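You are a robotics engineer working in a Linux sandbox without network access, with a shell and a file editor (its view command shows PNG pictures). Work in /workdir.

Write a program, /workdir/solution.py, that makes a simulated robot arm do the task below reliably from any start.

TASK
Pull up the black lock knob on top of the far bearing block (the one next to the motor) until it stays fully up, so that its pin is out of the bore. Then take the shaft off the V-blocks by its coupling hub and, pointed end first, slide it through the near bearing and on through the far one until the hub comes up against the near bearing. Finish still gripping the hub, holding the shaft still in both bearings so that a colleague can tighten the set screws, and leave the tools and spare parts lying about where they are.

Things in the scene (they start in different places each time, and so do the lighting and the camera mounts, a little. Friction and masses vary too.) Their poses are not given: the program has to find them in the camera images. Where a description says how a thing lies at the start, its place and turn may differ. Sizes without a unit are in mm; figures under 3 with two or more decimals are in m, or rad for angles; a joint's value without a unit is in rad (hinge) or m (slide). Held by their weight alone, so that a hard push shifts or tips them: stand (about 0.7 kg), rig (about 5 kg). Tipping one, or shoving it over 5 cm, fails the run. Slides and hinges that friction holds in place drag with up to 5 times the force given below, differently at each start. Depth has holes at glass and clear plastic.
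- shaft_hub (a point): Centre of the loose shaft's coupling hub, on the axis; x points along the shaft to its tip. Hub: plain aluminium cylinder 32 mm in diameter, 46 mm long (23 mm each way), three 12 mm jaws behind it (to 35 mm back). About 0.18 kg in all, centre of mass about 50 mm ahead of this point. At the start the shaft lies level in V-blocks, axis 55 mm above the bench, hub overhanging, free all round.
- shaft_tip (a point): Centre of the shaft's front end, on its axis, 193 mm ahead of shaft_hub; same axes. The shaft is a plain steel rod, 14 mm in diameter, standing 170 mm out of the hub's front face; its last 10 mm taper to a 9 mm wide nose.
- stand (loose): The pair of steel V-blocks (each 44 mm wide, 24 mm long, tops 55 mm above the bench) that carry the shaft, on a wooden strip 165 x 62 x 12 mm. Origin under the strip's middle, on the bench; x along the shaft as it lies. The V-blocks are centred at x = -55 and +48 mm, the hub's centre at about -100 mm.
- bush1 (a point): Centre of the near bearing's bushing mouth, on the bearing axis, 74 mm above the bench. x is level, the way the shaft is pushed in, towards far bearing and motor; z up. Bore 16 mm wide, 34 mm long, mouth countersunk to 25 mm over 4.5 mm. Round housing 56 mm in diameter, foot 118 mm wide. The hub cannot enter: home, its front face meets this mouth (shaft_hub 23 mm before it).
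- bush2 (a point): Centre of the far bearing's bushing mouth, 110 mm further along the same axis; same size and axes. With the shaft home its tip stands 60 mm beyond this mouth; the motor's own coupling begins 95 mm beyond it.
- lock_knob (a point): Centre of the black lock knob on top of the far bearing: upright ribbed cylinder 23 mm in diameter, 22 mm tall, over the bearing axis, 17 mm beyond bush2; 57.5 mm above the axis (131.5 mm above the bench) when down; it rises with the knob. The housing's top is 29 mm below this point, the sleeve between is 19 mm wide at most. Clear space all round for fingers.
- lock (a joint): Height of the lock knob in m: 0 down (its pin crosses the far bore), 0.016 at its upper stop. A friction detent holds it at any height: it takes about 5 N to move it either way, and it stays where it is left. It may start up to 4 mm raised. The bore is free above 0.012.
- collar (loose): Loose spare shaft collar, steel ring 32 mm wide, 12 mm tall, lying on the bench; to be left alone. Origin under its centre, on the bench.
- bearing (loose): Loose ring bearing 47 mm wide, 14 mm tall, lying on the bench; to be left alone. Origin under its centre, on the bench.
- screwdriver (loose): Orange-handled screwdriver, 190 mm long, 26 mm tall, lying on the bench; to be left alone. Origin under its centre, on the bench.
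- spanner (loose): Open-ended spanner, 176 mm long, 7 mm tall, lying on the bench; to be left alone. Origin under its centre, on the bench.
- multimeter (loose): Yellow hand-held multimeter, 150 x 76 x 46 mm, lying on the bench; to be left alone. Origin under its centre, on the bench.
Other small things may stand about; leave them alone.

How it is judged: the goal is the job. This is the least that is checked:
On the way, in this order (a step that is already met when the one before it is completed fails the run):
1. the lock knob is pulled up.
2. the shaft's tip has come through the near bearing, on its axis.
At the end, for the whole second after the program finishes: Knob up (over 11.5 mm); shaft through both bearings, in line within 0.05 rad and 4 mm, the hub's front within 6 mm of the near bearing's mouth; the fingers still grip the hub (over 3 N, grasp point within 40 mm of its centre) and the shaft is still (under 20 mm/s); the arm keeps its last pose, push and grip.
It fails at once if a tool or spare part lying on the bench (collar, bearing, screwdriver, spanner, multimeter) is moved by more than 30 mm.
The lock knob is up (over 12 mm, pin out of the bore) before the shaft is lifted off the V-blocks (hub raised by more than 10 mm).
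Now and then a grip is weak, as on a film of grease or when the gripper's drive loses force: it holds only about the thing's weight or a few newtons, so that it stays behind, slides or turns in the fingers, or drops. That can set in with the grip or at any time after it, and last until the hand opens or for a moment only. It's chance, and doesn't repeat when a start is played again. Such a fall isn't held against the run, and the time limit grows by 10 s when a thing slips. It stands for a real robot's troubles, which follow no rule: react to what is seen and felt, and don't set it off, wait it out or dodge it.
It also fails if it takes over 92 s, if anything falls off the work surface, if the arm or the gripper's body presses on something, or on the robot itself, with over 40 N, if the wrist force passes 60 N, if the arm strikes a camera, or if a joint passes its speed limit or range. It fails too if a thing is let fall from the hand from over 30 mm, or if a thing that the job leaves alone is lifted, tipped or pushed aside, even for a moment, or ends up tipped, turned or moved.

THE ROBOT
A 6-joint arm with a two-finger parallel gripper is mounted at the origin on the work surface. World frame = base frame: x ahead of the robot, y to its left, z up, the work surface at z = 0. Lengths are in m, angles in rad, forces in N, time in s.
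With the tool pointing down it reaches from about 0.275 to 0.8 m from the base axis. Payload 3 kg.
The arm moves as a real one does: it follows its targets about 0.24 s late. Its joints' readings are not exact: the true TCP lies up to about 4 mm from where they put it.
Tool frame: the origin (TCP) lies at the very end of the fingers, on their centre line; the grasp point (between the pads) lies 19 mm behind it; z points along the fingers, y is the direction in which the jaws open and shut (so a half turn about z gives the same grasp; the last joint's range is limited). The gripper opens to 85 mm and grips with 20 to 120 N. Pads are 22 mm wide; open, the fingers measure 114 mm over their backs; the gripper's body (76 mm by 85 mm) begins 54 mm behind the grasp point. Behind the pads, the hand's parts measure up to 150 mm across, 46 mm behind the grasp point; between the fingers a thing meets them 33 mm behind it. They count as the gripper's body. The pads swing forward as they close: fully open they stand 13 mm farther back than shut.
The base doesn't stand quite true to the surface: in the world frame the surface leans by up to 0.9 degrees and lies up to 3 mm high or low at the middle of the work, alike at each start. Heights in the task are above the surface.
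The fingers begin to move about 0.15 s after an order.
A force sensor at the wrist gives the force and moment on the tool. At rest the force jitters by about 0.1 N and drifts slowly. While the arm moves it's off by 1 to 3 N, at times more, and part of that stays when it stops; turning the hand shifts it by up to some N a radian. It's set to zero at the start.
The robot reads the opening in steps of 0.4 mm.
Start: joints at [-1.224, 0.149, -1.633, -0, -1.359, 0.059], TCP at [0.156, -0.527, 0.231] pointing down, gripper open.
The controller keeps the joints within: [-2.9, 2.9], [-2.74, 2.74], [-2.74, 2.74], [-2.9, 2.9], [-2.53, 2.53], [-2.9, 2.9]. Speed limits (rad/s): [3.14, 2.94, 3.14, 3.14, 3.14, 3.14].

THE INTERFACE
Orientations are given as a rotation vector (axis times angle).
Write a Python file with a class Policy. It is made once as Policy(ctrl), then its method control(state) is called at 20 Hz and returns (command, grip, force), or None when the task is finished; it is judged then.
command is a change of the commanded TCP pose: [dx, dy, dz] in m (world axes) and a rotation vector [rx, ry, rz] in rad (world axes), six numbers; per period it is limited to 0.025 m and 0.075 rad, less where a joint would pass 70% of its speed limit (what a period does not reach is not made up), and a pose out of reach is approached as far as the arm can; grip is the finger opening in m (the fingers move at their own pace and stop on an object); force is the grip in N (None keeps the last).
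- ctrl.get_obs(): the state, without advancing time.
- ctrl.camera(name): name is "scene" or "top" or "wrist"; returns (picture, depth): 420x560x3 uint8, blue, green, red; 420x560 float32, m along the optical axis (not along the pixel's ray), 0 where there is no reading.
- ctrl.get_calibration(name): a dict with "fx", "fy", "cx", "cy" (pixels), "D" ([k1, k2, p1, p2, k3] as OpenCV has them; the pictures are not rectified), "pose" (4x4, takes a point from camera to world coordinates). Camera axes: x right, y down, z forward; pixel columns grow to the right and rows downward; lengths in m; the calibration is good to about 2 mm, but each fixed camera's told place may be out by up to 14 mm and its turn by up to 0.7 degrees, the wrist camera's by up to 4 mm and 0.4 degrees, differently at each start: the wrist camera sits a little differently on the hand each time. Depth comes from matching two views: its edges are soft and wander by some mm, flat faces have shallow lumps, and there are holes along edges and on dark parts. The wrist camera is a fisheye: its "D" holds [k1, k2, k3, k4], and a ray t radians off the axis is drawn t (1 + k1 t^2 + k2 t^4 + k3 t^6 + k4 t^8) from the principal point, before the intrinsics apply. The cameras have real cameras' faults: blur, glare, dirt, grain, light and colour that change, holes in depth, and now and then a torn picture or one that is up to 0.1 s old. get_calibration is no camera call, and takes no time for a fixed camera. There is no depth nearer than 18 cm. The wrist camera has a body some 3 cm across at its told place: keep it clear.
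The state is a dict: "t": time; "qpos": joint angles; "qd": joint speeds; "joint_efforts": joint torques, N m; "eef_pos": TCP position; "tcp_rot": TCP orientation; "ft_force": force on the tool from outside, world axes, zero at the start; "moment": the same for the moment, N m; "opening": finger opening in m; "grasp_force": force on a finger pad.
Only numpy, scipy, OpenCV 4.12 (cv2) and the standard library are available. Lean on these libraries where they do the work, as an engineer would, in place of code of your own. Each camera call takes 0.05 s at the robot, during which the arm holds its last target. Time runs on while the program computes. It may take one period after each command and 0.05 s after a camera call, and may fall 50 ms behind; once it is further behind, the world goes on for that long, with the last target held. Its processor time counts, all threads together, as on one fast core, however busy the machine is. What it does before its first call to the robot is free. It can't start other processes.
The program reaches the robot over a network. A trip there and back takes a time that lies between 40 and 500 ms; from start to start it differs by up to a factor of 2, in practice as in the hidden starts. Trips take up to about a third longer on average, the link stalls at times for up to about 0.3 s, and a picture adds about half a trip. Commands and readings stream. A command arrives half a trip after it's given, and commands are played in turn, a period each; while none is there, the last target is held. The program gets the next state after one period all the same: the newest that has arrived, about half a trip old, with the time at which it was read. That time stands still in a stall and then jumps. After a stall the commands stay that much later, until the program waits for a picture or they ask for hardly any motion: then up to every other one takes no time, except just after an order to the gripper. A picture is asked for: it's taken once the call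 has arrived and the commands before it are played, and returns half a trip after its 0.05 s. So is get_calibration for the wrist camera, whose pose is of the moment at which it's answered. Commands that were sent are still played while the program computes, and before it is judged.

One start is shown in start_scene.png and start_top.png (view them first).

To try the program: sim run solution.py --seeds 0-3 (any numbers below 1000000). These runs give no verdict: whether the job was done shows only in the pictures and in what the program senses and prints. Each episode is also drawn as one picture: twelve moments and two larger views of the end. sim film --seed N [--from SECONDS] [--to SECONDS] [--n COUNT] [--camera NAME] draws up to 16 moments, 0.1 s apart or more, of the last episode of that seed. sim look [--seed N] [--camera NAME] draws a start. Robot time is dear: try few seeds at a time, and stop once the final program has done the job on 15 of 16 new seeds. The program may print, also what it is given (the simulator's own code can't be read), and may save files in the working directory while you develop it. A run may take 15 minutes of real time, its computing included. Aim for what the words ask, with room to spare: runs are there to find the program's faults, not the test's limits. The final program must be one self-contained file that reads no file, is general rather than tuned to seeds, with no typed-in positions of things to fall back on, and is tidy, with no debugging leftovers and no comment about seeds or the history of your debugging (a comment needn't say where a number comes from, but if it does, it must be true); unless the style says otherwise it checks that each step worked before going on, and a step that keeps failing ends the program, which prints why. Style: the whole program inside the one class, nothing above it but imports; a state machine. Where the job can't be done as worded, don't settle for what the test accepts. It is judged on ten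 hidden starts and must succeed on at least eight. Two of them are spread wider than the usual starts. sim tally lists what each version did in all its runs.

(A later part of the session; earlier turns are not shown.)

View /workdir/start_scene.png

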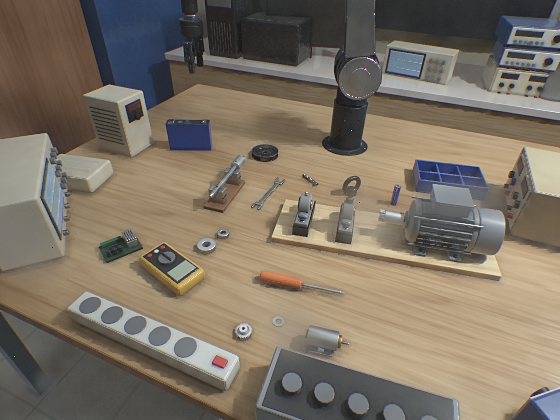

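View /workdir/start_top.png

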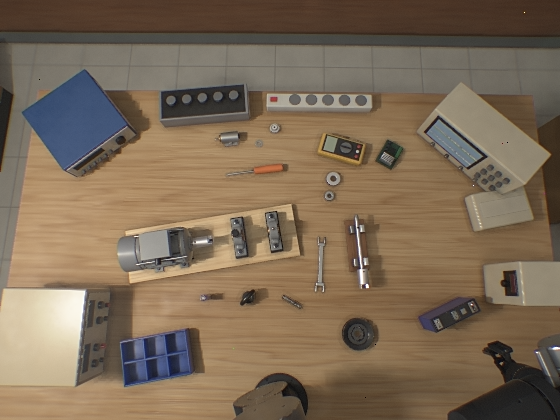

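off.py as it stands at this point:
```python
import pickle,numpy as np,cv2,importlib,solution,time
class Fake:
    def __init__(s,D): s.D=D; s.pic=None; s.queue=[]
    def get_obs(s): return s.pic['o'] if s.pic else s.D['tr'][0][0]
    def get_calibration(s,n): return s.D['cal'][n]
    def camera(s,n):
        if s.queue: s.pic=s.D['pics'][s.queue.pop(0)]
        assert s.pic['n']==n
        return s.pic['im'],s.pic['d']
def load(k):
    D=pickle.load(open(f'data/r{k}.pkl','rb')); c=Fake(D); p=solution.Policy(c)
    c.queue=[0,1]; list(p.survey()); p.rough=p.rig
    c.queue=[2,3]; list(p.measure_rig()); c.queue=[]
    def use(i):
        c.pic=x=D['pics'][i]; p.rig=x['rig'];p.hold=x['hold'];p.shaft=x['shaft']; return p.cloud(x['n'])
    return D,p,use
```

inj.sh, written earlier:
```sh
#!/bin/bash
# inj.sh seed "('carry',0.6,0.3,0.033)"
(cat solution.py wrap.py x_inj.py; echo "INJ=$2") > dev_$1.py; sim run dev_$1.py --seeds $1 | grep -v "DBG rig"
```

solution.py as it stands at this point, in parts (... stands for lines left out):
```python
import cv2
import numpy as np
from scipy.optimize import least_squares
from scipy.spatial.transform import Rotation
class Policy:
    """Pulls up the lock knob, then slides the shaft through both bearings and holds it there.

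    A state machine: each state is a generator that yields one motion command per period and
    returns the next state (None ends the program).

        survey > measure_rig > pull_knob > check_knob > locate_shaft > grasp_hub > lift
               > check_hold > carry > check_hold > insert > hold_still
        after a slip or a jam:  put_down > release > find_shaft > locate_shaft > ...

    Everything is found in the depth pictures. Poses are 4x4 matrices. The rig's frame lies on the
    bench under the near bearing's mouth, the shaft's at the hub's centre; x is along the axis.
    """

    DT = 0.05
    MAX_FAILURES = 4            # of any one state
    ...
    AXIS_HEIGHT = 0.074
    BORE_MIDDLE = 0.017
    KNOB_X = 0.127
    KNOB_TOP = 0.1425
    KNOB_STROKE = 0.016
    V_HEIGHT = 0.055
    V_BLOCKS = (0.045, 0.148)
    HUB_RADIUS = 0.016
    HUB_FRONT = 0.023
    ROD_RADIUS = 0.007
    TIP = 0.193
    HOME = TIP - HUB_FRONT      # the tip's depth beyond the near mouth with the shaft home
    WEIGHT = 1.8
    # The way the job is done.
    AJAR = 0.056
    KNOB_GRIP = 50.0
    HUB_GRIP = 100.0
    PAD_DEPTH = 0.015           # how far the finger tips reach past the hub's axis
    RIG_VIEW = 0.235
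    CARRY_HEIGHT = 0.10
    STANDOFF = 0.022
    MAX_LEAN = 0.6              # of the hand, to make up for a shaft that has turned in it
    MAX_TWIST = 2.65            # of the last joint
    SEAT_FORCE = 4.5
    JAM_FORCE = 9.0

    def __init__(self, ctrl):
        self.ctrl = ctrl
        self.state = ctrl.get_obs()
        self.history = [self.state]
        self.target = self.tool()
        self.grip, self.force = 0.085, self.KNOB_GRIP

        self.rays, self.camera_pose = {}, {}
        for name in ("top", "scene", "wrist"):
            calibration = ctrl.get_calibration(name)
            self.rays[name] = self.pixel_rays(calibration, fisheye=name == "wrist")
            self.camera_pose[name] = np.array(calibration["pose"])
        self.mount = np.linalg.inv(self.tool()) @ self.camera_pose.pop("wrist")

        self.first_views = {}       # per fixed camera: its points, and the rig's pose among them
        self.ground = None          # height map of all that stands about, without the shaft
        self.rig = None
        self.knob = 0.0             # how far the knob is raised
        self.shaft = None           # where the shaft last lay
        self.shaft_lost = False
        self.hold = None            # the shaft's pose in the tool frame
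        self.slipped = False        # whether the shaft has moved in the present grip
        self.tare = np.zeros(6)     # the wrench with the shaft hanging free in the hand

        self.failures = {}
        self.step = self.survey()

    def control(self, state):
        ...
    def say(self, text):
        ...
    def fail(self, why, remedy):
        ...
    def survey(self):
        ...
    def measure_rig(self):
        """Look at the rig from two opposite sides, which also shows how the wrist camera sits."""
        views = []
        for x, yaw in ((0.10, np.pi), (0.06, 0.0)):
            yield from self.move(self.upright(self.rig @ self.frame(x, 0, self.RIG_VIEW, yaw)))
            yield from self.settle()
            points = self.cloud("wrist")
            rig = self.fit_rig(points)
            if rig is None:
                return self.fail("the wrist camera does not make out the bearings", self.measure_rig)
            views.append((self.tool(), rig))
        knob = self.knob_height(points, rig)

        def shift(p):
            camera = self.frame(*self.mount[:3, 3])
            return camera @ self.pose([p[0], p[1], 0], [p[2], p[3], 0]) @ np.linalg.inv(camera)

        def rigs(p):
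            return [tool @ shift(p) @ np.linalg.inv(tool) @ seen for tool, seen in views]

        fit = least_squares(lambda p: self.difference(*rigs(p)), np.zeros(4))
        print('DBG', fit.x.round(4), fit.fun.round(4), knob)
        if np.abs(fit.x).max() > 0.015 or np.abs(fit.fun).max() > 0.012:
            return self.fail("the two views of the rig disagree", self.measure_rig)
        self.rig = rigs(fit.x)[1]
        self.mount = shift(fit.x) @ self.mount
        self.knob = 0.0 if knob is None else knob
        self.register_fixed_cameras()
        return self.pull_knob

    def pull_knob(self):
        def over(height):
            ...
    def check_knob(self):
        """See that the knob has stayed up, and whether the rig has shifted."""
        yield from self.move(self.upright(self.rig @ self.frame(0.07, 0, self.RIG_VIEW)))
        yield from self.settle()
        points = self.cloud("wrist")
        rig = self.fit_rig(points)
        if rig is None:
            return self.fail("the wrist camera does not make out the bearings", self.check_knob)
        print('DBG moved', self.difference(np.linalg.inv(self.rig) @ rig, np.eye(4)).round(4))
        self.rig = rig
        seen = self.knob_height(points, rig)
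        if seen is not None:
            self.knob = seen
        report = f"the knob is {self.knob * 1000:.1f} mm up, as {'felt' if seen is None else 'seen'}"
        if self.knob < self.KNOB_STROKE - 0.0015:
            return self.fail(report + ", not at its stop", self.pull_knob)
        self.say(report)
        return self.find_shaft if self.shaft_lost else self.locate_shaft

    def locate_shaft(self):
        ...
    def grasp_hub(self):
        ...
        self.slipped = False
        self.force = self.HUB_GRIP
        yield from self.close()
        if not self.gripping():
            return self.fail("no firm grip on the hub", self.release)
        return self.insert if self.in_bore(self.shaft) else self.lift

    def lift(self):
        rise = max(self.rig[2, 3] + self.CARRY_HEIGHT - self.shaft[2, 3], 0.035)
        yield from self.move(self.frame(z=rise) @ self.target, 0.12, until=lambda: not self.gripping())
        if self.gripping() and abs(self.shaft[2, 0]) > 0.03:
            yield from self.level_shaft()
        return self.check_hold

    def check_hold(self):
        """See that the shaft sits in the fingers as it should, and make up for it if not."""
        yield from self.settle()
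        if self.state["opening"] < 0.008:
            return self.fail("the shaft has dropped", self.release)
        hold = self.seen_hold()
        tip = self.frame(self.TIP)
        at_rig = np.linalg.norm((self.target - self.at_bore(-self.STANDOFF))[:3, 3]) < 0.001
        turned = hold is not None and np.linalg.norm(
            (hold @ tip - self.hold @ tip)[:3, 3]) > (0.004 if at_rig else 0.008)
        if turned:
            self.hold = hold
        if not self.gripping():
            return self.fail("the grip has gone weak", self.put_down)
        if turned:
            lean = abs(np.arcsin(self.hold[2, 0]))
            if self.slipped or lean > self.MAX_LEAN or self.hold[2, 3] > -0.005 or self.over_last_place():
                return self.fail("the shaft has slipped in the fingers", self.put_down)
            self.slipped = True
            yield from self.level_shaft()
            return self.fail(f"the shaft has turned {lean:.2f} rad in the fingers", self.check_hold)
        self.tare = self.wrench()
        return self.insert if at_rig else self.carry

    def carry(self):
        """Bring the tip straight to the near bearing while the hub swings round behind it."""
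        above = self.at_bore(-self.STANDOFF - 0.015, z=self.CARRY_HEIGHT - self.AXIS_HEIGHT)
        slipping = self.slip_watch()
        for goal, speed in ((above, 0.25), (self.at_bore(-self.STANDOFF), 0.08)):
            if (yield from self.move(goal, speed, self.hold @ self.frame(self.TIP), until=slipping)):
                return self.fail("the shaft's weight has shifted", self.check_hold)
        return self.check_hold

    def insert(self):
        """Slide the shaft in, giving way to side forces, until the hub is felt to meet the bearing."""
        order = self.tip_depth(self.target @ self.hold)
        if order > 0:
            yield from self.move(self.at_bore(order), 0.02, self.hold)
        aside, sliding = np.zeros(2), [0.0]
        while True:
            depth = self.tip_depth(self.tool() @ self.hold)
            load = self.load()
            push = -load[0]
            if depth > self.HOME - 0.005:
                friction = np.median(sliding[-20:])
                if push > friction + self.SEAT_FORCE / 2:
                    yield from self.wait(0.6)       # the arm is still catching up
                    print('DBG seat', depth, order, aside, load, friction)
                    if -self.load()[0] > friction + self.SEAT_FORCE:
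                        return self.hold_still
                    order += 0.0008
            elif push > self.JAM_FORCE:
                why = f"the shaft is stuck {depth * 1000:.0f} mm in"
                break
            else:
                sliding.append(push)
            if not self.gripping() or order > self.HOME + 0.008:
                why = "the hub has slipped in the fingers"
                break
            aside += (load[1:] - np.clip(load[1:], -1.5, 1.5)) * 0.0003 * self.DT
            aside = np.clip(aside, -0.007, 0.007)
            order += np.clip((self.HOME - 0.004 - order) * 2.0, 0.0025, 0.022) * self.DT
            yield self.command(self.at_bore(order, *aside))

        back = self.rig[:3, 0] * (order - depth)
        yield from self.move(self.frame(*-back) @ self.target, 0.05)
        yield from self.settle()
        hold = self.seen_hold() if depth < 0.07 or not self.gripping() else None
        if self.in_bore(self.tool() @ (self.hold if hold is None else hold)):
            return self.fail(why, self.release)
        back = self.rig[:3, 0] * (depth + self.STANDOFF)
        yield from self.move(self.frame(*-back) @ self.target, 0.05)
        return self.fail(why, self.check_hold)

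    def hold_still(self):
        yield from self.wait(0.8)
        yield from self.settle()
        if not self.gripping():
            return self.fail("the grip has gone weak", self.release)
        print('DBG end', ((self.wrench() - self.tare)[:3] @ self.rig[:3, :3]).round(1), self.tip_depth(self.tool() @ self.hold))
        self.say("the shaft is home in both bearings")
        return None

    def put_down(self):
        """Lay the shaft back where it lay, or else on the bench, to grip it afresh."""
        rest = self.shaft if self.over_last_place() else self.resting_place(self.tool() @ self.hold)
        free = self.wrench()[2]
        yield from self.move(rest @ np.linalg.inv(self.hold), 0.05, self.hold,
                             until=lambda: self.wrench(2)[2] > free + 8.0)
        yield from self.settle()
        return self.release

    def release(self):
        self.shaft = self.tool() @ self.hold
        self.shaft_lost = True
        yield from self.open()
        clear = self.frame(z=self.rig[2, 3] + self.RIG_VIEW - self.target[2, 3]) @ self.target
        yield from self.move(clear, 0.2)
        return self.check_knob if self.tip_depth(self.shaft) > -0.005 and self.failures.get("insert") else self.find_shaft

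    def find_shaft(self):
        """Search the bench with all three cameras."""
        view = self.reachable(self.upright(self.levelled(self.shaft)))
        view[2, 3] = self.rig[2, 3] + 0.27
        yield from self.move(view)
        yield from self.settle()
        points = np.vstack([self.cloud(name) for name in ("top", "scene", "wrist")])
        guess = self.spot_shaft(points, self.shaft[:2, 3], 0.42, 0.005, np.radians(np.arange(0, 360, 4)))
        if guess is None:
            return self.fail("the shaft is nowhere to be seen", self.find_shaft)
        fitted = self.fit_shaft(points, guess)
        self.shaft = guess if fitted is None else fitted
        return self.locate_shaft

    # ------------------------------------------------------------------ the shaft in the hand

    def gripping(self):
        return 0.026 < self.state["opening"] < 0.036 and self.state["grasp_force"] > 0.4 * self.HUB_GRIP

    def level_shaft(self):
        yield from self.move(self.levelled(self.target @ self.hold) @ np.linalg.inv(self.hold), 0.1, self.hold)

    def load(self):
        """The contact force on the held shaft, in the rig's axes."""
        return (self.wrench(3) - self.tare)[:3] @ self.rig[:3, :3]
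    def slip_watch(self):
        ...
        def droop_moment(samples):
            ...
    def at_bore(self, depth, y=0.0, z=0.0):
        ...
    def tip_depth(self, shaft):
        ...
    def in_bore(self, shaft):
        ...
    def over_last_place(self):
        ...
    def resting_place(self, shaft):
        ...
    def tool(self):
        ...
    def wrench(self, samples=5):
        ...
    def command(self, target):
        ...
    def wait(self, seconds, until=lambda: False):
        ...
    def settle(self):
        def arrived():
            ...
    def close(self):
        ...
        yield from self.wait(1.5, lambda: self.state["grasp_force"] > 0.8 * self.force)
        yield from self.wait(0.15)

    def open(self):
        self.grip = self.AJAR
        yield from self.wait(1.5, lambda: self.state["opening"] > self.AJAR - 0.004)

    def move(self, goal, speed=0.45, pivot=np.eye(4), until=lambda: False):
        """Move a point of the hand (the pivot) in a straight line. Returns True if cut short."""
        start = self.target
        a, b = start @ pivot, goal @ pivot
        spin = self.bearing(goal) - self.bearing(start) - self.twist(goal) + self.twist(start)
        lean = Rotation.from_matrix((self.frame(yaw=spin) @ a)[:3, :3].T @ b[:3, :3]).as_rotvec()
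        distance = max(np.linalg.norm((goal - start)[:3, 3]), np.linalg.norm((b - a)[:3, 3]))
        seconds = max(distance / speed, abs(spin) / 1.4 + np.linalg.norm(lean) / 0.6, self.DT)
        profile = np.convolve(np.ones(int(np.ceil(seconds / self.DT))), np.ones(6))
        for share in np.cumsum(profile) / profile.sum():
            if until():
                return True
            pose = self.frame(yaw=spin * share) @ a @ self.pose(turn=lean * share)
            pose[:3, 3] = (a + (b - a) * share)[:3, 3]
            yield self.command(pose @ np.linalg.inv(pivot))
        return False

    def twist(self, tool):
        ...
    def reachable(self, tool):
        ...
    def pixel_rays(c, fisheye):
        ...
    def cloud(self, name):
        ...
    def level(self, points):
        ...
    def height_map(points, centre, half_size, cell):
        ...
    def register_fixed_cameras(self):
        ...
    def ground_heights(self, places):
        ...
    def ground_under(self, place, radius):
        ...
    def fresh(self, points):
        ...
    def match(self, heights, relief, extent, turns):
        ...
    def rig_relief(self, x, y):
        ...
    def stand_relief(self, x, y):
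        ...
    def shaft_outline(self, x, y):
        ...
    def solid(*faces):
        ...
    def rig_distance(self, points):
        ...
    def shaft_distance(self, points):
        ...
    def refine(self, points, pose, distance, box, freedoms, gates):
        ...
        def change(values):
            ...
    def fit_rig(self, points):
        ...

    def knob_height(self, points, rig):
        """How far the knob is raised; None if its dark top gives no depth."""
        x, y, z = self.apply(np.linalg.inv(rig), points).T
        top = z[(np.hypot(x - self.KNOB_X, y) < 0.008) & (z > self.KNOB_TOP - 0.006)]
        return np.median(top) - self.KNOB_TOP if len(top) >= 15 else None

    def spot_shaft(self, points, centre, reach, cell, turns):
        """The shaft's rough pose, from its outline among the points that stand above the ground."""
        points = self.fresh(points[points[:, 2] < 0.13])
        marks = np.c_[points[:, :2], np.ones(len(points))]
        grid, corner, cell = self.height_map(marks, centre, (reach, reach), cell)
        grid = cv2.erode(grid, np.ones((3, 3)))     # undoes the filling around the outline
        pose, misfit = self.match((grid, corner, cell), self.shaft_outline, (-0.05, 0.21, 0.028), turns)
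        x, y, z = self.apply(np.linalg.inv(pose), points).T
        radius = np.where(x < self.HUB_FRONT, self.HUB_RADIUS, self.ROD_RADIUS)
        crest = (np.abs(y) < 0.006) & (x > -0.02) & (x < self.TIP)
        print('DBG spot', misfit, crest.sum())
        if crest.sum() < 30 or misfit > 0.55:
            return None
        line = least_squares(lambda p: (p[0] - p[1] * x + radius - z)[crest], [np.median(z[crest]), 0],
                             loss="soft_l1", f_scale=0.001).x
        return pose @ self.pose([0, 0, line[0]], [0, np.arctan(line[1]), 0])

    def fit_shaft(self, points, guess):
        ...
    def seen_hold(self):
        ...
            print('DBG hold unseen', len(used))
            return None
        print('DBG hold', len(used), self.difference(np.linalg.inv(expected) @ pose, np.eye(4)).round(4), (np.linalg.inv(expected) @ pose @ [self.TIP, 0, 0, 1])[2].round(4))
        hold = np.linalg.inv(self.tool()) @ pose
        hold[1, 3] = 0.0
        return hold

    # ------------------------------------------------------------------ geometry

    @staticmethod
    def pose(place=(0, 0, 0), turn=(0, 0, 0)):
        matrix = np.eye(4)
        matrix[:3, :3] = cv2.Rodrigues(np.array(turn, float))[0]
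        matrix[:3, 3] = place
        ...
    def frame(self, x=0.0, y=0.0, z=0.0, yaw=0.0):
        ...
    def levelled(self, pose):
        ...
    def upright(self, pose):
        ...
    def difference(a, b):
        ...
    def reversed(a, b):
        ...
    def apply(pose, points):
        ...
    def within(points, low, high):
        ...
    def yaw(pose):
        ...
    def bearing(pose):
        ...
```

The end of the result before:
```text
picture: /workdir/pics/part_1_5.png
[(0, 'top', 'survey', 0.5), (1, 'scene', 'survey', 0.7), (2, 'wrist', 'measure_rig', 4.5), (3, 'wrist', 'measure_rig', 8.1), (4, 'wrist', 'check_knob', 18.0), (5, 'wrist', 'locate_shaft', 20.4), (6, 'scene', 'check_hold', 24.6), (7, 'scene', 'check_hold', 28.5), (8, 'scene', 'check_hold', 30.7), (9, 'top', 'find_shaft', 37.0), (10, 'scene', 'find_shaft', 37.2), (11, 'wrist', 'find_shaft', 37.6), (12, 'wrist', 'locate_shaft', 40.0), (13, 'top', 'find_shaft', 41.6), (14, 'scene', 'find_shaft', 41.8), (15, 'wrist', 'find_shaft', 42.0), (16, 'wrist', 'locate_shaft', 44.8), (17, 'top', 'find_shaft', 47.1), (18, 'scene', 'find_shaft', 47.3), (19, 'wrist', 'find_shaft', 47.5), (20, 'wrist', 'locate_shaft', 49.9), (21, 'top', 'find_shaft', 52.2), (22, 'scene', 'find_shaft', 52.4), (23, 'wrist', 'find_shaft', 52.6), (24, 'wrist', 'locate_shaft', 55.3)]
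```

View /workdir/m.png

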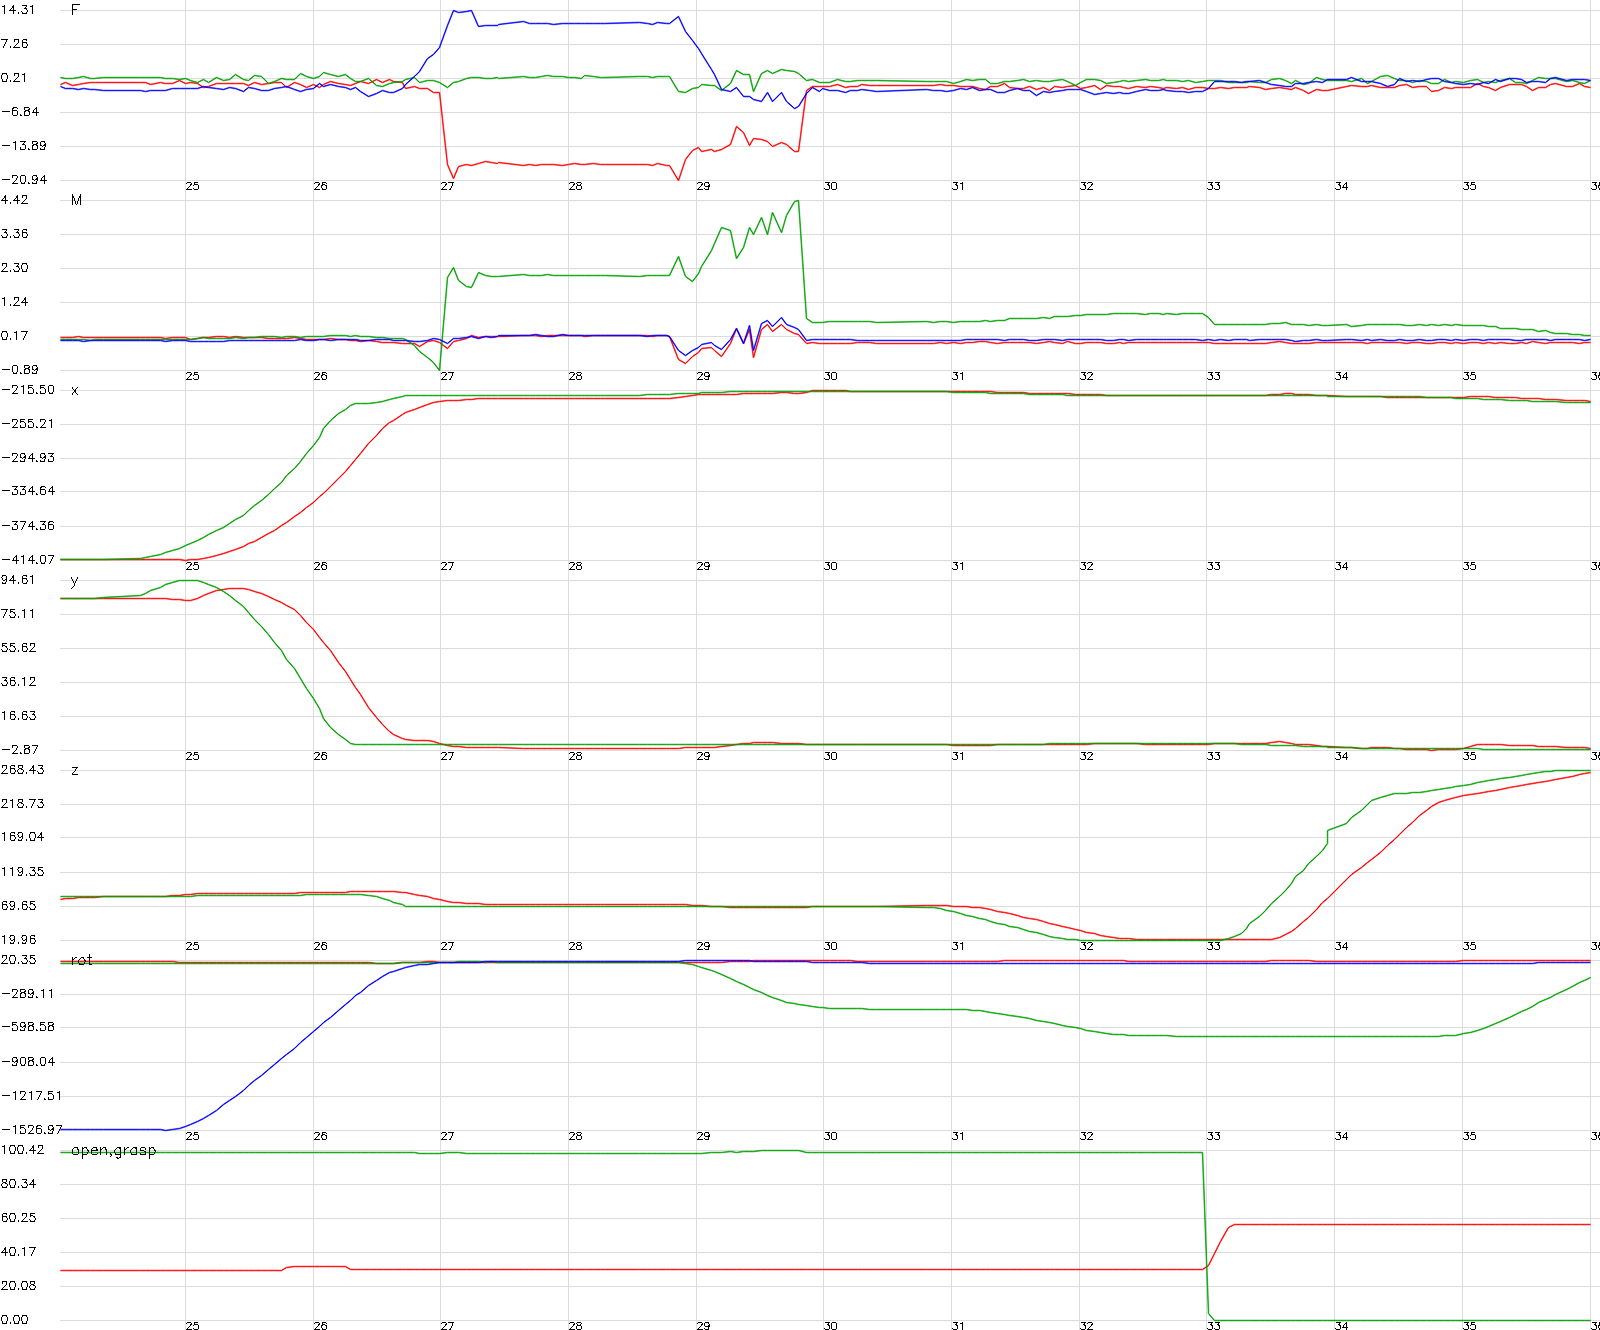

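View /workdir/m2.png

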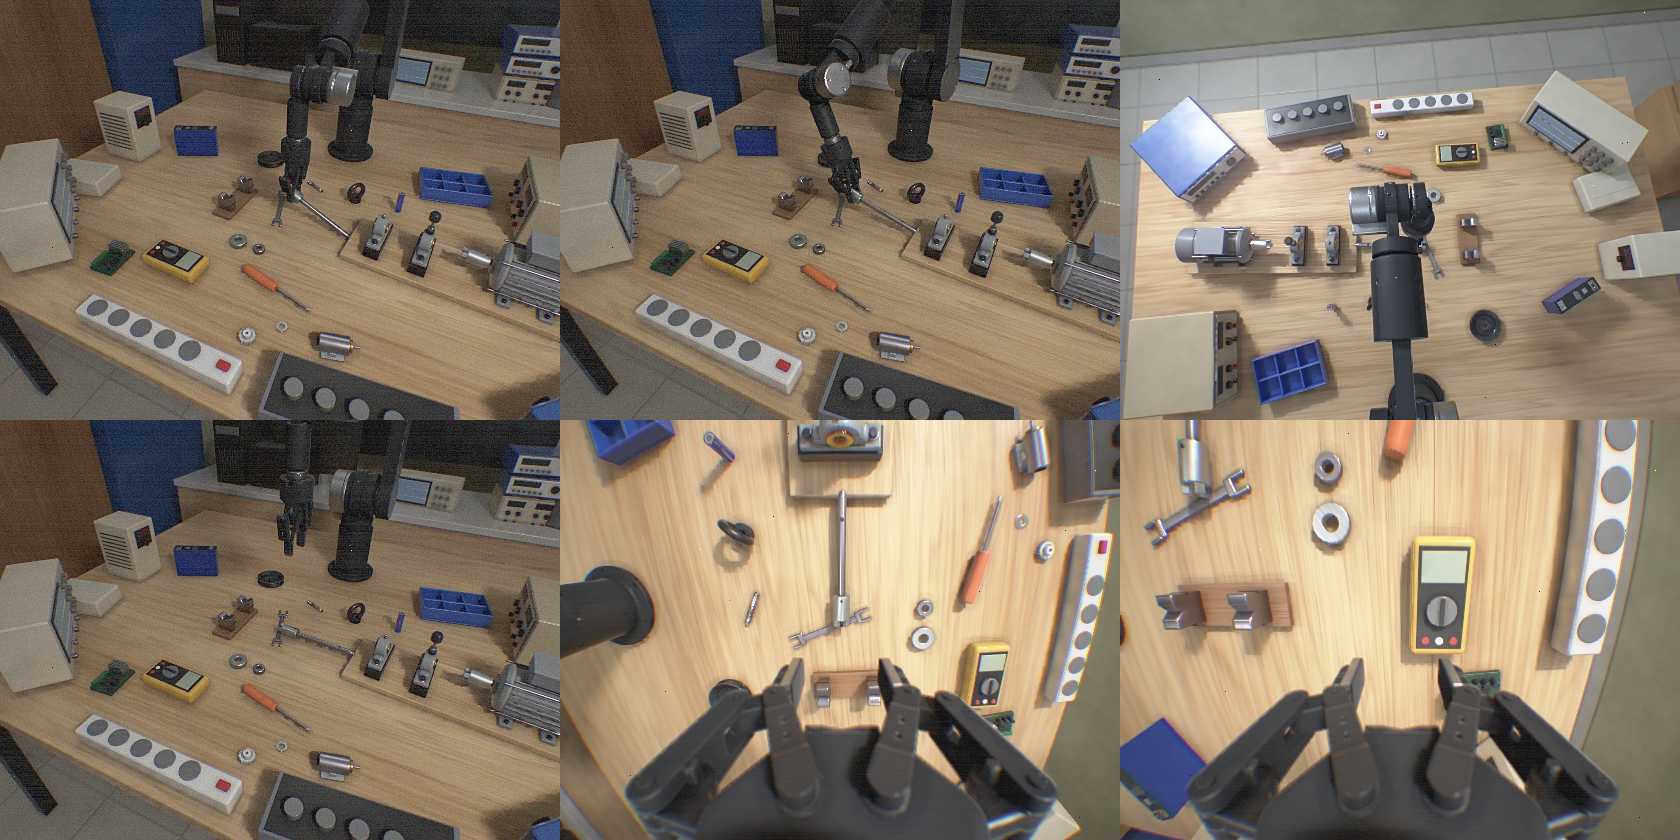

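```bash
cd /workdir; cat > dbg.py <<'E'
from off import *
import sys
D,p,use=load(8)
C=[use(i) for i in (9,10,11)]
o=[]
for P in C+[np.vstack(C)]:
    F=p.fresh(P[P[:,2]<.13]); g,_,_=p.height_map(np.c_[F[:,:2],np.ones(len(F))],p.shaft[:2,3],(.42,.42),.005); g=cv2.erode(g,np.ones((3,3))); o.append(np.pad(g*255,2,constant_values=128))
cv2.imwrite('m.png',cv2.resize(np.hstack(o),None,fx=2.6,fy=2.6,interpolation=0))
from scipy.spatial.transform import Rotation as R
for k in (4,5,7,8,9):
    tr=pickle.load(open(f'data/r{k}.pkl','rb'))['tr']
    m=np.array([-x[0]['moment']@R.from_rotvec(x[0]['tcp_rot']).as_matrix()[:,1] for x in tr]); i=[j for j,x in enumerate(tr) if x[3]=='carry']
    print(k,m[i[0]-5:i[0]].mean().round(3),(np.convolve(m,np.ones(4)/4)[i]*1000).round().astype(int))
E
python3 dbg.py | grep -v DBG
```

View /workdir/m.png

```text
4 0.111 [115 116 115 119 120 123 125 103  80  70  61  75  89  96 105 108 114 115
 116 119 120 128 131 132 129 121 117 117 123 124 118 111 108 108 116 121
 121 118 119 120 120 119 121 123 120 125 121 118 113 102  89  71  61  49
  44  48  51  65  73]
5 0.12 [122 117 113 114 116 124 130 137 138 138 150 158 158 160 155 148 148 149
 148 143 146 148 145 146 144 143 147 140 138 133 125 127 124 124 107  93
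  82  78  82  84  82  75  76  84  91 100]
7 0.088 [ 96  97 102 104 100 103 100  98  97  78  66  60  57  75  84  90  83  78
  76  74  82  82  84  87  85  91  91  88  92 101 113 115 121 116 111 112
  98  83  71  59  54  49  50  59  68  77  81]
8 0.137 [130 131 129 131 127 119 121 122 126 120 110 116 116 141 160 157 168 163
 161 169 168 171 177 176 174 179 175 173 173 167 170 178 186 197 194 187
 178 162 154 145 130 119 105  86]
9 0.145 [147 143 150 149 150 151 152 155 139 131 118 115 133 145 158 164 169 174
 184 189 181 185 181 179 188 182 186 179 184 190 187 202 199 192 188 171
 156 144 124 121 124 124 136 144 147 148]
[ WARN:0@1.913] global loadsave.cpp:1063 imwrite_ Unsupported depth image for selected encoder is fallbacked to CV_8U.
```

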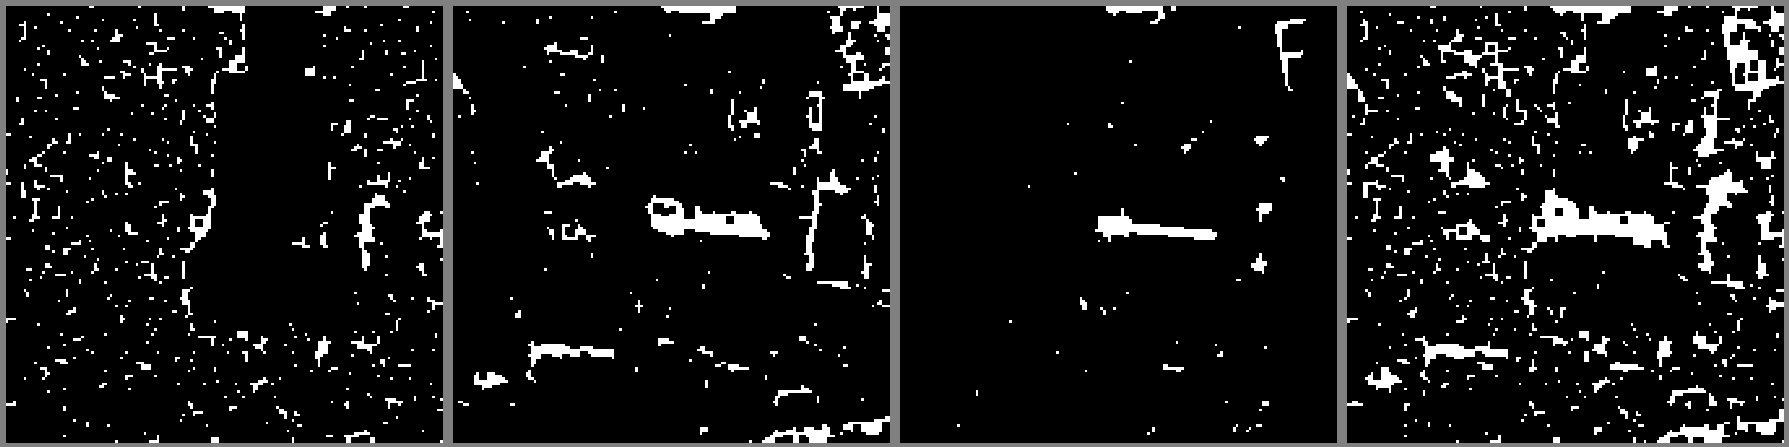

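```bash
cd /workdir; python3 - <<'E'
s=open('solution.py').read()
def rep(a,b):
    global s
    assert s.count(a)==1,a; s=s.replace(a,b)
def between(a,b,new):
    global s
    i=s.index(a); j=s.index(b,i); s=s[:i]+new+s[j:]
between("    def lift(self):","    def hold_still",'''    def lift(self):
        rise = max(self.rig[2, 3] + self.CARRY_HEIGHT - self.shaft[2, 3], 0.035)
        yield from self.move(self.frame(z=rise) @ self.target, 0.12, until=lambda: not self.gripping())
        if self.gripping() and abs(self.shaft[2, 0]) > 0.03:
            yield from self.level_shaft()
        self.next_leg = self.carry
        return self.check_hold

    def check_hold(self):
        """See that the shaft sits in the fingers as it should, and make up for it if not."""
        yield from self.settle()
        if self.state["opening"] < 0.008:
            return self.fail("the shaft has dropped", self.release)
        points = np.vstack([self.cloud("scene") for _ in range(2 if self.slipped else 1)])
        hold = self.seen_hold(points)
        shift = np.linalg.norm((hold - self.hold) @ [self.TIP, 0, 0, 1])
        at_rig = self.next_leg == self.insert
        if shift > 0.012 or at_rig and (self.slipped or shift > 0.0035):
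            self.hold = hold
        if not self.gripping():
            return self.fail("the grip has gone weak", self.put_down)
        if shift > 0.012:
            lean = abs(np.arcsin(hold[2, 0]))
            if self.slipped or lean > self.MAX_LEAN or hold[2, 3] > -0.005 or self.over_last_place():
                return self.fail("the shaft has slipped in the fingers", self.put_down)
            self.slipped, self.next_leg = True, self.carry
            yield from self.level_shaft()
            return self.fail(f"the shaft has turned {lean:.2f} rad in the fingers", self.check_hold)
        if at_rig:
            rig = self.fit_rig(points)
            print('DBG scene rig', None if rig is None else self.difference(np.linalg.inv(self.rig) @ rig, np.eye(4)).round(4))
            if rig is not None and np.linalg.norm((rig - self.rig)[:2, 3]) > 0.004:
                self.say("the rig has shifted")
                self.rig = rig
            self.tare = self.wrench()
        return self.next_leg

    def carry(self):
        """Bring the tip straight to the front of the rig, clear over everything, as the hub swings round."""
        goal = self.at_bore(-self.CARRY_STANDOFF, z=self.CARRY_HEIGHT - self.AXIS_HEIGHT)
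        path, _ = self.path(goal, self.held_tip())
        tallest = max(self.ground_under((path(share) @ self.hold @ [x, 0, 0, 1])[:3], radius)
                      for share in np.linspace(0, 1, 15)
                      for x, radius in ((0, 0.05), (0.07, 0.025), (0.12, 0.025), (0.17, 0.03)))
        extra = tallest + 0.03 - (goal @ self.hold)[2, 3]
        legs = [goal]
        if extra > 0:
            high = self.frame(z=extra) @ goal
            legs = [self.frame(z=max(high[2, 3] - self.target[2, 3], 0)) @ self.target, high]
        print('DBG extra', extra)
        slipping = self.slip_watch()
        for leg in legs:
            if (yield from self.move(leg, 0.25, self.held_tip(), until=slipping)):
                self.say("stopping, the shaft's weight seems to have shifted")
                return self.check_hold
        self.next_leg = self.line_up
        return self.check_hold

    def line_up(self):
        yield from self.move(self.at_bore(-self.STANDOFF), 0.08)
        self.next_leg = self.insert
        return self.check_hold

    def insert(self):
        """Slide the shaft in, giving way to side forces, until the hub is felt to meet the bearing."""
        order = self.tip_depth(self.target @ self.hold)
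        yield from self.move(self.at_bore(order), 0.02, self.hold)
        aside, sliding = np.zeros(2), [0.0]
        while True:
            depth, load = self.tip_depth(self.tool() @ self.hold), self.load()
            friction = np.median(sliding[-20:])
            if depth < self.HOME - 0.005:
                sliding.append(-load[0])
            elif -load[0] > friction + self.SEAT_FORCE / 2:
                yield from self.wait(0.6)       # the arm is still catching up
                print('DBG seat', depth, order, aside, load, friction)
                if -self.load()[0] > friction + self.SEAT_FORCE:
                    return self.hold_still
                order += 0.0008
            if sliding[-1] > self.JAM_FORCE:
                why = f"the shaft is stuck {depth * 1000:.0f} mm in"
                break
            # With only the tip in, a weak grip is not given up: the bearing could not yet carry the shaft.
            entering = 0 < depth < 0.06 and self.state["opening"] > 0.026
            if not (self.gripping() or entering) or order > self.HOME + 0.008:
                why = "the hub has slipped in the fingers"
                break
            aside += (load[1:] - np.clip(load[1:], -1.5, 1.5)) * 0.0003 * self.DT
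            aside = np.clip(aside, -0.007, 0.007)
            order += np.clip((self.HOME - 0.004 - order) * 2.0, 0.0025, 0.022) * self.DT
            yield self.command(self.at_bore(order, *aside))

        yield from self.move(self.at_bore(depth, *aside), 0.05)
        yield from self.settle()
        hold = self.hold if depth > 0.07 else self.seen_hold(self.cloud("scene"))
        if self.in_bore(self.tool() @ hold):
            return self.fail(why, self.release)
        yield from self.move(self.at_bore(-self.STANDOFF, *aside), 0.05)
        self.slipped, self.next_leg = self.slipped or self.failures.get("insert", 0) > 0, self.line_up
        return self.fail(why, self.check_hold)

''')
rep('''        self.slipped, self.next_leg = self.slipped or self.failures.get("insert", 0) > 0, self.line_up
        return self.fail(why, self.check_hold)''','''        self.next_leg = self.line_up
        return self.fail(why, self.check_hold)''')
between("    def release(self):","    # ------------------------------------------------------------------ the shaft in",'''    def release(self):
        """Let go and rise. If the shaft was at the rig it may have nudged it, so look at that again."""
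        self.shaft = self.tool() @ self.hold
        self.shaft_lost = True
        yield from self.open()
        yield from self.move(self.target @ self.frame(z=-0.04), 0.15)
        yield from self.move(self.frame(z=self.rig[2, 3] + self.RIG_VIEW - self.target[2, 3]) @ self.target)
        return self.check_knob if self.tip_depth(self.shaft) > -self.CARRY_STANDOFF - 0.03 else self.find_shaft

    def find_shaft(self):
        """Search from high above, starting where the shaft was last."""
        for x, y in ((-0.05, 0), (-0.22, 0), (0.12, 0), (-0.05, 0.18), (-0.05, -0.18)):
            view = self.upright(self.levelled(self.shaft) @ self.frame(x, y))
            radius = np.hypot(*view[:2, 3])
            view[:3, 3] = *(view[:2, 3] * np.clip(radius, 0.32, 0.70) / radius), self.rig[2, 3] + 0.28
            yield from self.move(self.reachable(view))
            yield from self.settle()
            shaft = self.seen_shaft(self.cloud("wrist"), view[:2, 3], 0.5, 0.005, np.radians(np.arange(0, 360, 4)))
            if shaft is not None:
                self.shaft, self.shaft_lost = shaft, True
                return self.locate_shaft
        return self.fail("the shaft is nowhere to be seen", self.find_shaft)

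''')
rep('''        points = self.cloud("wrist")
        turns = self.yaw(self.shaft) + np.radians(np.arange(-15, 16, 2.5))
        guess = self.spot_shaft(points, (self.shaft @ [0.08, 0, 0, 1])[:2], 0.18, 0.003, turns)
        shaft = None if guess is None else self.fit_shaft(points, guess)
''','''        points = self.cloud("wrist")
        turns = self.yaw(self.shaft) + np.radians(np.arange(-15, 16, 2.5))
        shaft = self.seen_shaft(points, (self.shaft @ [0.08, 0, 0, 1])[:2], 0.18, 0.003, turns)
''')
between("    def level_shaft","    def load",'''    def held_tip(self):
        return self.hold @ self.frame(self.TIP)

    def level_shaft(self):
        """Lean the hand until the shaft is level, the tip moving straight up or down."""
        tip = self.levelled(self.target @ self.held_tip())
        tip[2, 3] = max((self.target @ self.hold)[2, 3], self.rig[2, 3] + self.CARRY_HEIGHT)
        yield from self.move(tip @ np.linalg.inv(self.held_tip()), 0.1, self.held_tip())

''')
between("    def move(self","    def twist",'''    def path(self, goal, pivot):
        """The way to a goal on which a point of the hand, the pivot, goes straight.

        Returns the pose as a function of the share done, and the least time that the turning needs.
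        """
        a, b = self.target @ pivot, goal @ pivot
        spin = self.bearing(goal) - self.bearing(self.target) - self.twist(goal) + self.twist(self.target)
        lean = Rotation.from_matrix((self.frame(yaw=spin) @ a)[:3, :3].T @ b[:3, :3]).as_rotvec()

        def along(share):
            pose = self.frame(yaw=spin * share) @ a @ self.pose(turn=lean * share)
            pose[:3, 3] = (a + (b - a) * share)[:3, 3]
            return pose @ np.linalg.inv(pivot)

        return along, abs(spin) / 1.4 + np.linalg.norm(lean) / 0.6

    def move(self, goal, speed=0.45, pivot=np.eye(4), until=lambda: False):
        """Follow the path with a gentle start and stop. Returns True if cut short."""
        along, seconds = self.path(goal, pivot)
        distance = max(np.linalg.norm(((goal - self.target) @ point)[:3, 3]) for point in (pivot, np.eye(4)))
        periods = int(max(distance / speed, seconds) / self.DT) + 1
        profile = np.convolve(np.ones(periods), np.ones(6))
        for share in np.cumsum(profile) / profile.sum():
            if until():
                return True
            yield self.command(along(share))
        return False

''')
between("    def spot_shaft","    # ------------------------------------------------------------------ geometry",'''    def seen_shaft(self, points, centre, reach, cell, turns):
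        """The lying shaft's pose in a wrist view; None if hub and rod are not both made out."""
        raised = self.fresh(points[points[:, 2] < 0.13])
        grid, corner, cell = self.height_map(np.c_[raised[:, :2], np.ones(len(raised))], centre, (reach, reach), cell)
        grid = cv2.erode(grid, np.ones((3, 3)))     # undoes the filling around the outline
        pose, misfit = self.match((grid, corner, cell), self.shaft_outline, (-0.05, 0.21, 0.028), turns)
        x, y, z = self.apply(np.linalg.inv(pose), raised).T
        radius = np.where(x < self.HUB_FRONT, self.HUB_RADIUS, self.ROD_RADIUS)
        crest = (np.abs(y) < 0.006) & (x > -0.02) & (x < self.TIP)
        print('DBG spot', misfit, crest.sum())
        if crest.sum() < 60 or misfit > 0.47:
            return None
        height, slope = least_squares(lambda p: (p[0] - p[1] * x + radius - z)[crest], [np.median(z[crest]), 0],
                                      loss="soft_l1", f_scale=0.001).x
        pose, used = self.refine(points, pose @ self.pose([0, 0, height], [0, np.arctan(slope), 0]),
                                 self.shaft_distance, ((-0.024, -0.022, 0.002), (0.2, 0.022, 0.024)),
                                 [0, 1, 2, 4, 5], (0.008, 0.003, 0.002))
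        hub = (used[:, 0] < self.HUB_FRONT) & (used[:, 2] > 0.01)
        print('DBG fit', hub.sum(), (used[:, 0] > 0.06).sum())
        return pose if min(hub.sum(), (used[:, 0] > 0.06).sum()) >= 50 else None

    def seen_hold(self, points):
        """The shaft's pose in the tool frame as the scene camera sees it; unchanged if the rod is hidden."""
        points = self.fresh(points)
        expected = self.tool() @ self.hold
        local = self.apply(np.linalg.inv(expected), points)
        local = local[self.within(local, (0, -0.012, -0.2), (0.2, 0.012, 0.2))]
        pitches = np.arange(-0.7, 1.3, 0.02)
        counts = [self.within(self.apply(self.pose(turn=[0, -pitch, 0]), local),
                              (0.06, -1, -0.003), (0.2, 1, 0.009)).sum() for pitch in pitches]
        pose, used = self.refine(points, expected @ self.pose(turn=[0, pitches[np.argmax(counts)], 0]),
                                 self.shaft_distance, ((0.035, -0.015, -0.015), (0.185, 0.015, 0.015)),
                                 [1, 2, 4], (0.008, 0.003))
        if len(used) < 30 or np.ptp(used[:, 0]) < 0.06:
            self.say("the rod is hidden from the scene camera, going by feel")
            return self.hold
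        print('DBG hold', len(used), self.difference(np.linalg.inv(expected) @ pose, np.eye(4)).round(4), (np.linalg.inv(expected) @ pose @ [self.TIP, 0, 0, 1])[2].round(4))
        hold = np.linalg.inv(self.tool()) @ pose
        hold[1, 3] = 0.0
        return hold

''')
rep("    STANDOFF = 0.022\n","    CARRY_STANDOFF = 0.06       # of the tip from the near mouth, after carrying\n    STANDOFF = 0.022            # and after lining up\n")
rep("        self.tare = np.zeros(6) ","        self.next_leg = None        # the state that follows a good check of the hold\n        self.tare = np.zeros(6) ")
rep("> check_hold > carry > check_hold > insert > hold_still","> check_hold > carry > check_hold > line_up > check_hold > insert > hold_still")
open('solution.py','w').write(s)
E
python3 -c "
from off import *
D,p,use=load(8);P=use(11);t=time.time()
print(p.seen_shaft(P,p.shaft[:2,3],.5,.005,np.radians(np.arange(0,360,4))),time.time()-t)"|tail -6
./inj.sh 5 "('carry',1.1,0.5,0.0316)" > a.txt;  ./inj.sh 7 "('insert',4.0,99,0.0319)" > b.txt;  ./inj.sh 8 "('carry',0.6,99,0.0317)" > c.txt; cat a.txt b.txt c.txt
```

```text
DBG spot 0.2581989 827
DBG fit 303 561
[[ 9.76034041e-02 -9.95225388e-01 -4.06842233e-05  4.77699467e-01]
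 [ 9.95225262e-01  9.76034122e-02 -5.02069046e-04 -4.32748402e-02]
 [ 5.03642781e-04  8.51368121e-06  9.99999873e-01  1.75836631e-02]
 [ 0.00000000e+00  0.00000000e+00  0.00000000e+00  1.00000000e+00]] 0.3886559009552002
seed 5: ran (48.39 s, 0.85 s of it while the program computed)
  peaks (forces smoothed over 0.04 s; joint_speed as a share of its limit): {'wrist_N': 21.79, 'joint_speed': 0.45}
  printed:
    DBG 0.017044859 0.015137062
    DBG [-0.0021 -0.0009 -0.0002 -0.0013] [-0.      0.     -0.0001 -0.      0.      0.0009] 0.0018384853925673406
    DBG 0.01416151460743266 0.015415174842275172 0.014711213809072643 12.872244057370992
    DBG moved [ 0.0001 -0.0006  0.0001  0.0002 -0.0002  0.0024]
    [ 18.1 s] check_knob: the knob is 16.2 mm up, as seen
    DBG spot 0.26668212 1442
    DBG fit 548 1127
    DBG shaft [ 3.80e-01 -2.16e-01  5.47e-02  1.16e-02 -2.20e-03 -1.00e-04]
    DBG hold 105 [-0.      0.0009 -0.0004  0.      0.0038 -0.    ] -0.0012
    DBG extra -0.012780213703898563
    INJECT 25.6667 ('carry', 1.1, 0.5, 0.0316)
    DBG hold 166 [-0.0044  0.0011 -0.0074  0.      0.4867  0.    ] -0.0976
    [ 28.9 s] check_hold: the shaft has turned 0.49 rad in the fingers
    DBG hold 300 [0.     0.0016 0.0022 0.     0.0087 0.    ] 0.0006
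    DBG extra -0.05339730368551009
    DBG hold 314 [-0.     -0.0001 -0.0007 -0.      0.0007 -0.    ] -0.0008
    DBG hold 328 [ 0.      0.0025  0.004   0.      0.022  -0.    ] -0.0003
    DBG scene rig [-0.0001 -0.0001 -0.      0.      0.0001  0.0038]
    DBG seat 0.16894216116026314 0.17030583296776178 [1.56474056e-06 9.94341910e-05] [-3.14090448  1.82754605  2.65840248] 0.11107650026658197
    DBG end [-10.2   3.4   4.8] 0.16914218615485455
    [ 47.0 s] hold_still: the shaft is home in both bearings
    log 10
    [98.7, 98.7, 98.8, 98.7, 98.8, 98.8, 17.6, 9.1, 8.9, 8.9, 8.9, 9.1, 9.2, 9.4, 9.5, 9.5, 9.5, 72.1, 98.8, 98.8, 98.8, 98.8, 98.8, 98.8, 98.8, 98.8]
seed 5 drawn, picture: /workdir/pics/film_11_5.png
1 run
seed 7: ran (62.43 s, 1.59 s of it while the program computed)
  peaks (forces smoothed over 0.04 s; joint_speed as a share of its limit): {'wrist_N': 27.23, 'joint_speed': 0.45}
  printed:
    DBG 0.0149391405 0.015158368
    DBG [ 0.0003  0.0014 -0.      0.0023] [ 0.     -0.      0.0001  0.     -0.     -0.0005] 0.0013624538565314148
    DBG 0.014637546143468586 0.015966299120077278 0.015237659650389992 12.438208571935627
    DBG moved [-0.0009 -0.0004  0.0003 -0.0004  0.0014  0.0004]
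    [ 18.7 s] check_knob: the knob is 16.6 mm up, as seen
    DBG spot 0.27786356 1309
    DBG fit 530 1060
    DBG shaft [ 4.28e-01 -2.19e-01  5.47e-02  1.39e-02  4.00e-04 -1.00e-04]
    DBG hold 133 [ 0.      0.0014  0.0016 -0.      0.0251  0.    ] -0.0032
    DBG extra -0.014988375582203117
    DBG hold 181 [ 0.      0.0008 -0.0026 -0.     -0.012  -0.    ] -0.0003
    DBG hold 180 [ 0.      0.0007  0.003   0.      0.0344 -0.    ] -0.0037
    DBG scene rig [ 0.0006  0.0004 -0.0003  0.0007 -0.0013 -0.0035]
    INJECT 33.2917 ('insert', 4.0, 99, 0.0319)
    DBG seat 0.17044132127057154 0.1720499832200598 [0.00033158 0.00094029] [-3.29342493  0.14741086  0.61179041] 1.0331342832996555
    DBG seat 0.1717019516602418 0.17297498322005977 [0.00033158 0.00094029] [-3.55883217  0.07157154  0.99799964] 1.0331342832996555
    DBG seat 0.1725771410676747 0.17389998322005976 [0.00033158 0.00094029] [-3.51352836  0.2394237   1.67479461] 1.0331342832996555
    DBG seat 0.17358743391010895 0.17482498322005974 [0.00033158 0.00094292] [-3.60472084  1.41692719  1.51908312] 1.0331342832996555
    DBG seat 0.1752190773830481 0.1767499832200596 [0.00033216 0.00121469] [-3.41775648  1.24581421  2.07525477] 1.0331342832996555
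    DBG seat 0.1764267538881212 0.1776749832200596 [0.00033216 0.00122332] [-3.78048907 -0.54150578  2.05765564] 1.0331342832996555
    [ 46.9 s] insert: the hub has slipped in the fingers
    DBG moved [ 0.0002  0.0001 -0.0001  0.      0.0002  0.    ]
    [ 50.1 s] check_knob: the knob is 16.5 mm up, as seen
    DBG spot 0.40509576 606
    DBG fit 382 415
    DBG spot 0.37796447 716
    DBG fit 534 613
    DBG shaft [0.5649 0.0102 0.0727 0.0047 0.0125 0.    ]
    DBG seat 0.1677445678526242 0.1721169172996692 [0.00035921 0.00423675] [ -2.72045661  -0.02994941 -13.83917238] 0.0
    DBG end [ -7.8  -0.4 -20.2] 0.16893194571265083
    [ 61.0 s] hold_still: the shaft is home in both bearings
    log 11
    [98.9, 98.9, 98.9, 98.9, 98.9, 98.9, 98.9, 11.0, 1.7, 1.6, 1.6, 1.6, 1.6, 1.6, 1.6, 1.7, 1.7, 1.6, 1.6, 1.6, 1.6, 1.6, 1.6, 1.6, 1.7, 1.7, 1.7, 1.7, 1.6, 1.6, 1.6, 1.6, 1.6, 1.6, 1.7, 1.7, 1.7, 1.7, 1.6, 1.6]
seed 7 drawn, picture: /workdir/pics/film_12_7.png
1 run
seed 8: ran (76.04 s, 1.94 s of it while the program computed)
  peaks (forces smoothed over 0.04 s; joint_speed as a share of its limit): {'wrist_N': 16.25, 'joint_speed': 0.45}
  printed:
    DBG 0.016854176 0.016647553
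    DBG [ 0.0014  0.0019  0.0026 -0.0007] [ 0.     -0.      0.      0.      0.      0.0001] 0.0039193432454225074
    DBG 0.012080656754577493 0.01304115573324874 0.01268424160600562 12.658758815417634
    DBG moved [-0.0009 -0.0001  0.0003 -0.0004  0.0013 -0.0001]
    [ 18.4 s] check_knob: the knob is 16.2 mm up, as seen
    DBG spot 0.26065913 1367
    DBG fit 526 1078
    DBG shaft [ 4.644e-01 -3.209e-01  5.470e-02  1.380e-02 -3.000e-04 -1.000e-04]
    DBG hold 111 [-0.003   0.0048 -0.0117  0.      0.1897 -0.    ] -0.0481
    [ 25.3 s] check_hold: the shaft has slipped in the fingers
    DBG spot 0.28991038 905
    DBG fit 399 635
    DBG spot 0.26418963 1422
    DBG fit 543 1099
    DBG shaft [ 4.645e-01 -3.207e-01  5.480e-02  1.370e-02 -1.000e-04 -1.000e-04]
    DBG hold 128 [0.     0.0028 0.0011 0.     0.022  0.    ] -0.0031
    DBG extra -0.013346985559273647
    INJECT 36.9833 ('carry', 0.6, 99, 0.0317)
    DBG hold 190 [-3.000e-04  3.100e-03 -5.000e-04  0.000e+00  5.283e-01  0.000e+00] -0.0977
    [ 39.6 s] check_hold: the grip has gone weak
    DBG moved [ 0.0001 -0.0002 -0.0002  0.0002  0.0003  0.0014]
    [ 47.4 s] check_knob: the knob is 16.2 mm up, as seen
    DBG spot 0.2928537 797
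    DBG fit 313 549
    DBG spot 0.18263055 1438
    DBG fit 535 970
    DBG shaft [ 5.074e-01 -1.296e-01  1.680e-02 -4.600e-02  3.210e-02  4.000e-04]
    DBG hold 152 [ 0.      0.003  -0.0043 -0.     -0.0206  0.    ] -0.0003
    DBG extra -0.05215386457770503
    DBG hold 187 [ 0.      0.0052  0.0017 -0.      0.0129 -0.    ] -0.0008
    DBG hold 186 [-0.      0.003  -0.0004  0.      0.0117  0.    ] -0.0027
    DBG scene rig [ 0.0013  0.0012 -0.      0.0002 -0.0014 -0.0117]
    DBG seat 0.17007527693860433 0.1718073330184657 [-3.47460557e-06 -1.09450166e-05] [-2.44612417  0.00946944 -0.06295823] 0.006503291964021893
    DBG end [-8.8  0.5  1. ] 0.1702350652343615
    [ 74.6 s] hold_still: the shaft is home in both bearings
    log 12
    [98.8, 98.8, 98.8, 98.8, 98.8, 98.8, 98.7, 39.5, 23.5, 6.1, 6.0, 6.1, 6.5, 6.4, 6.4, 6.4, 6.4, 6.4, 6.4, 6.4, 6.4, 6.4, 6.4, 6.4, 6.4, 6.4, 6.4, 6.4, 6.4, 6.4, 6.4, 6.4, 6.4, 6.4, 6.4, 6.4, 6.4, 6.4, 6.4, 6.4]
seed 8 drawn, picture: /workdir/pics/film_13_8.png
1 run
```

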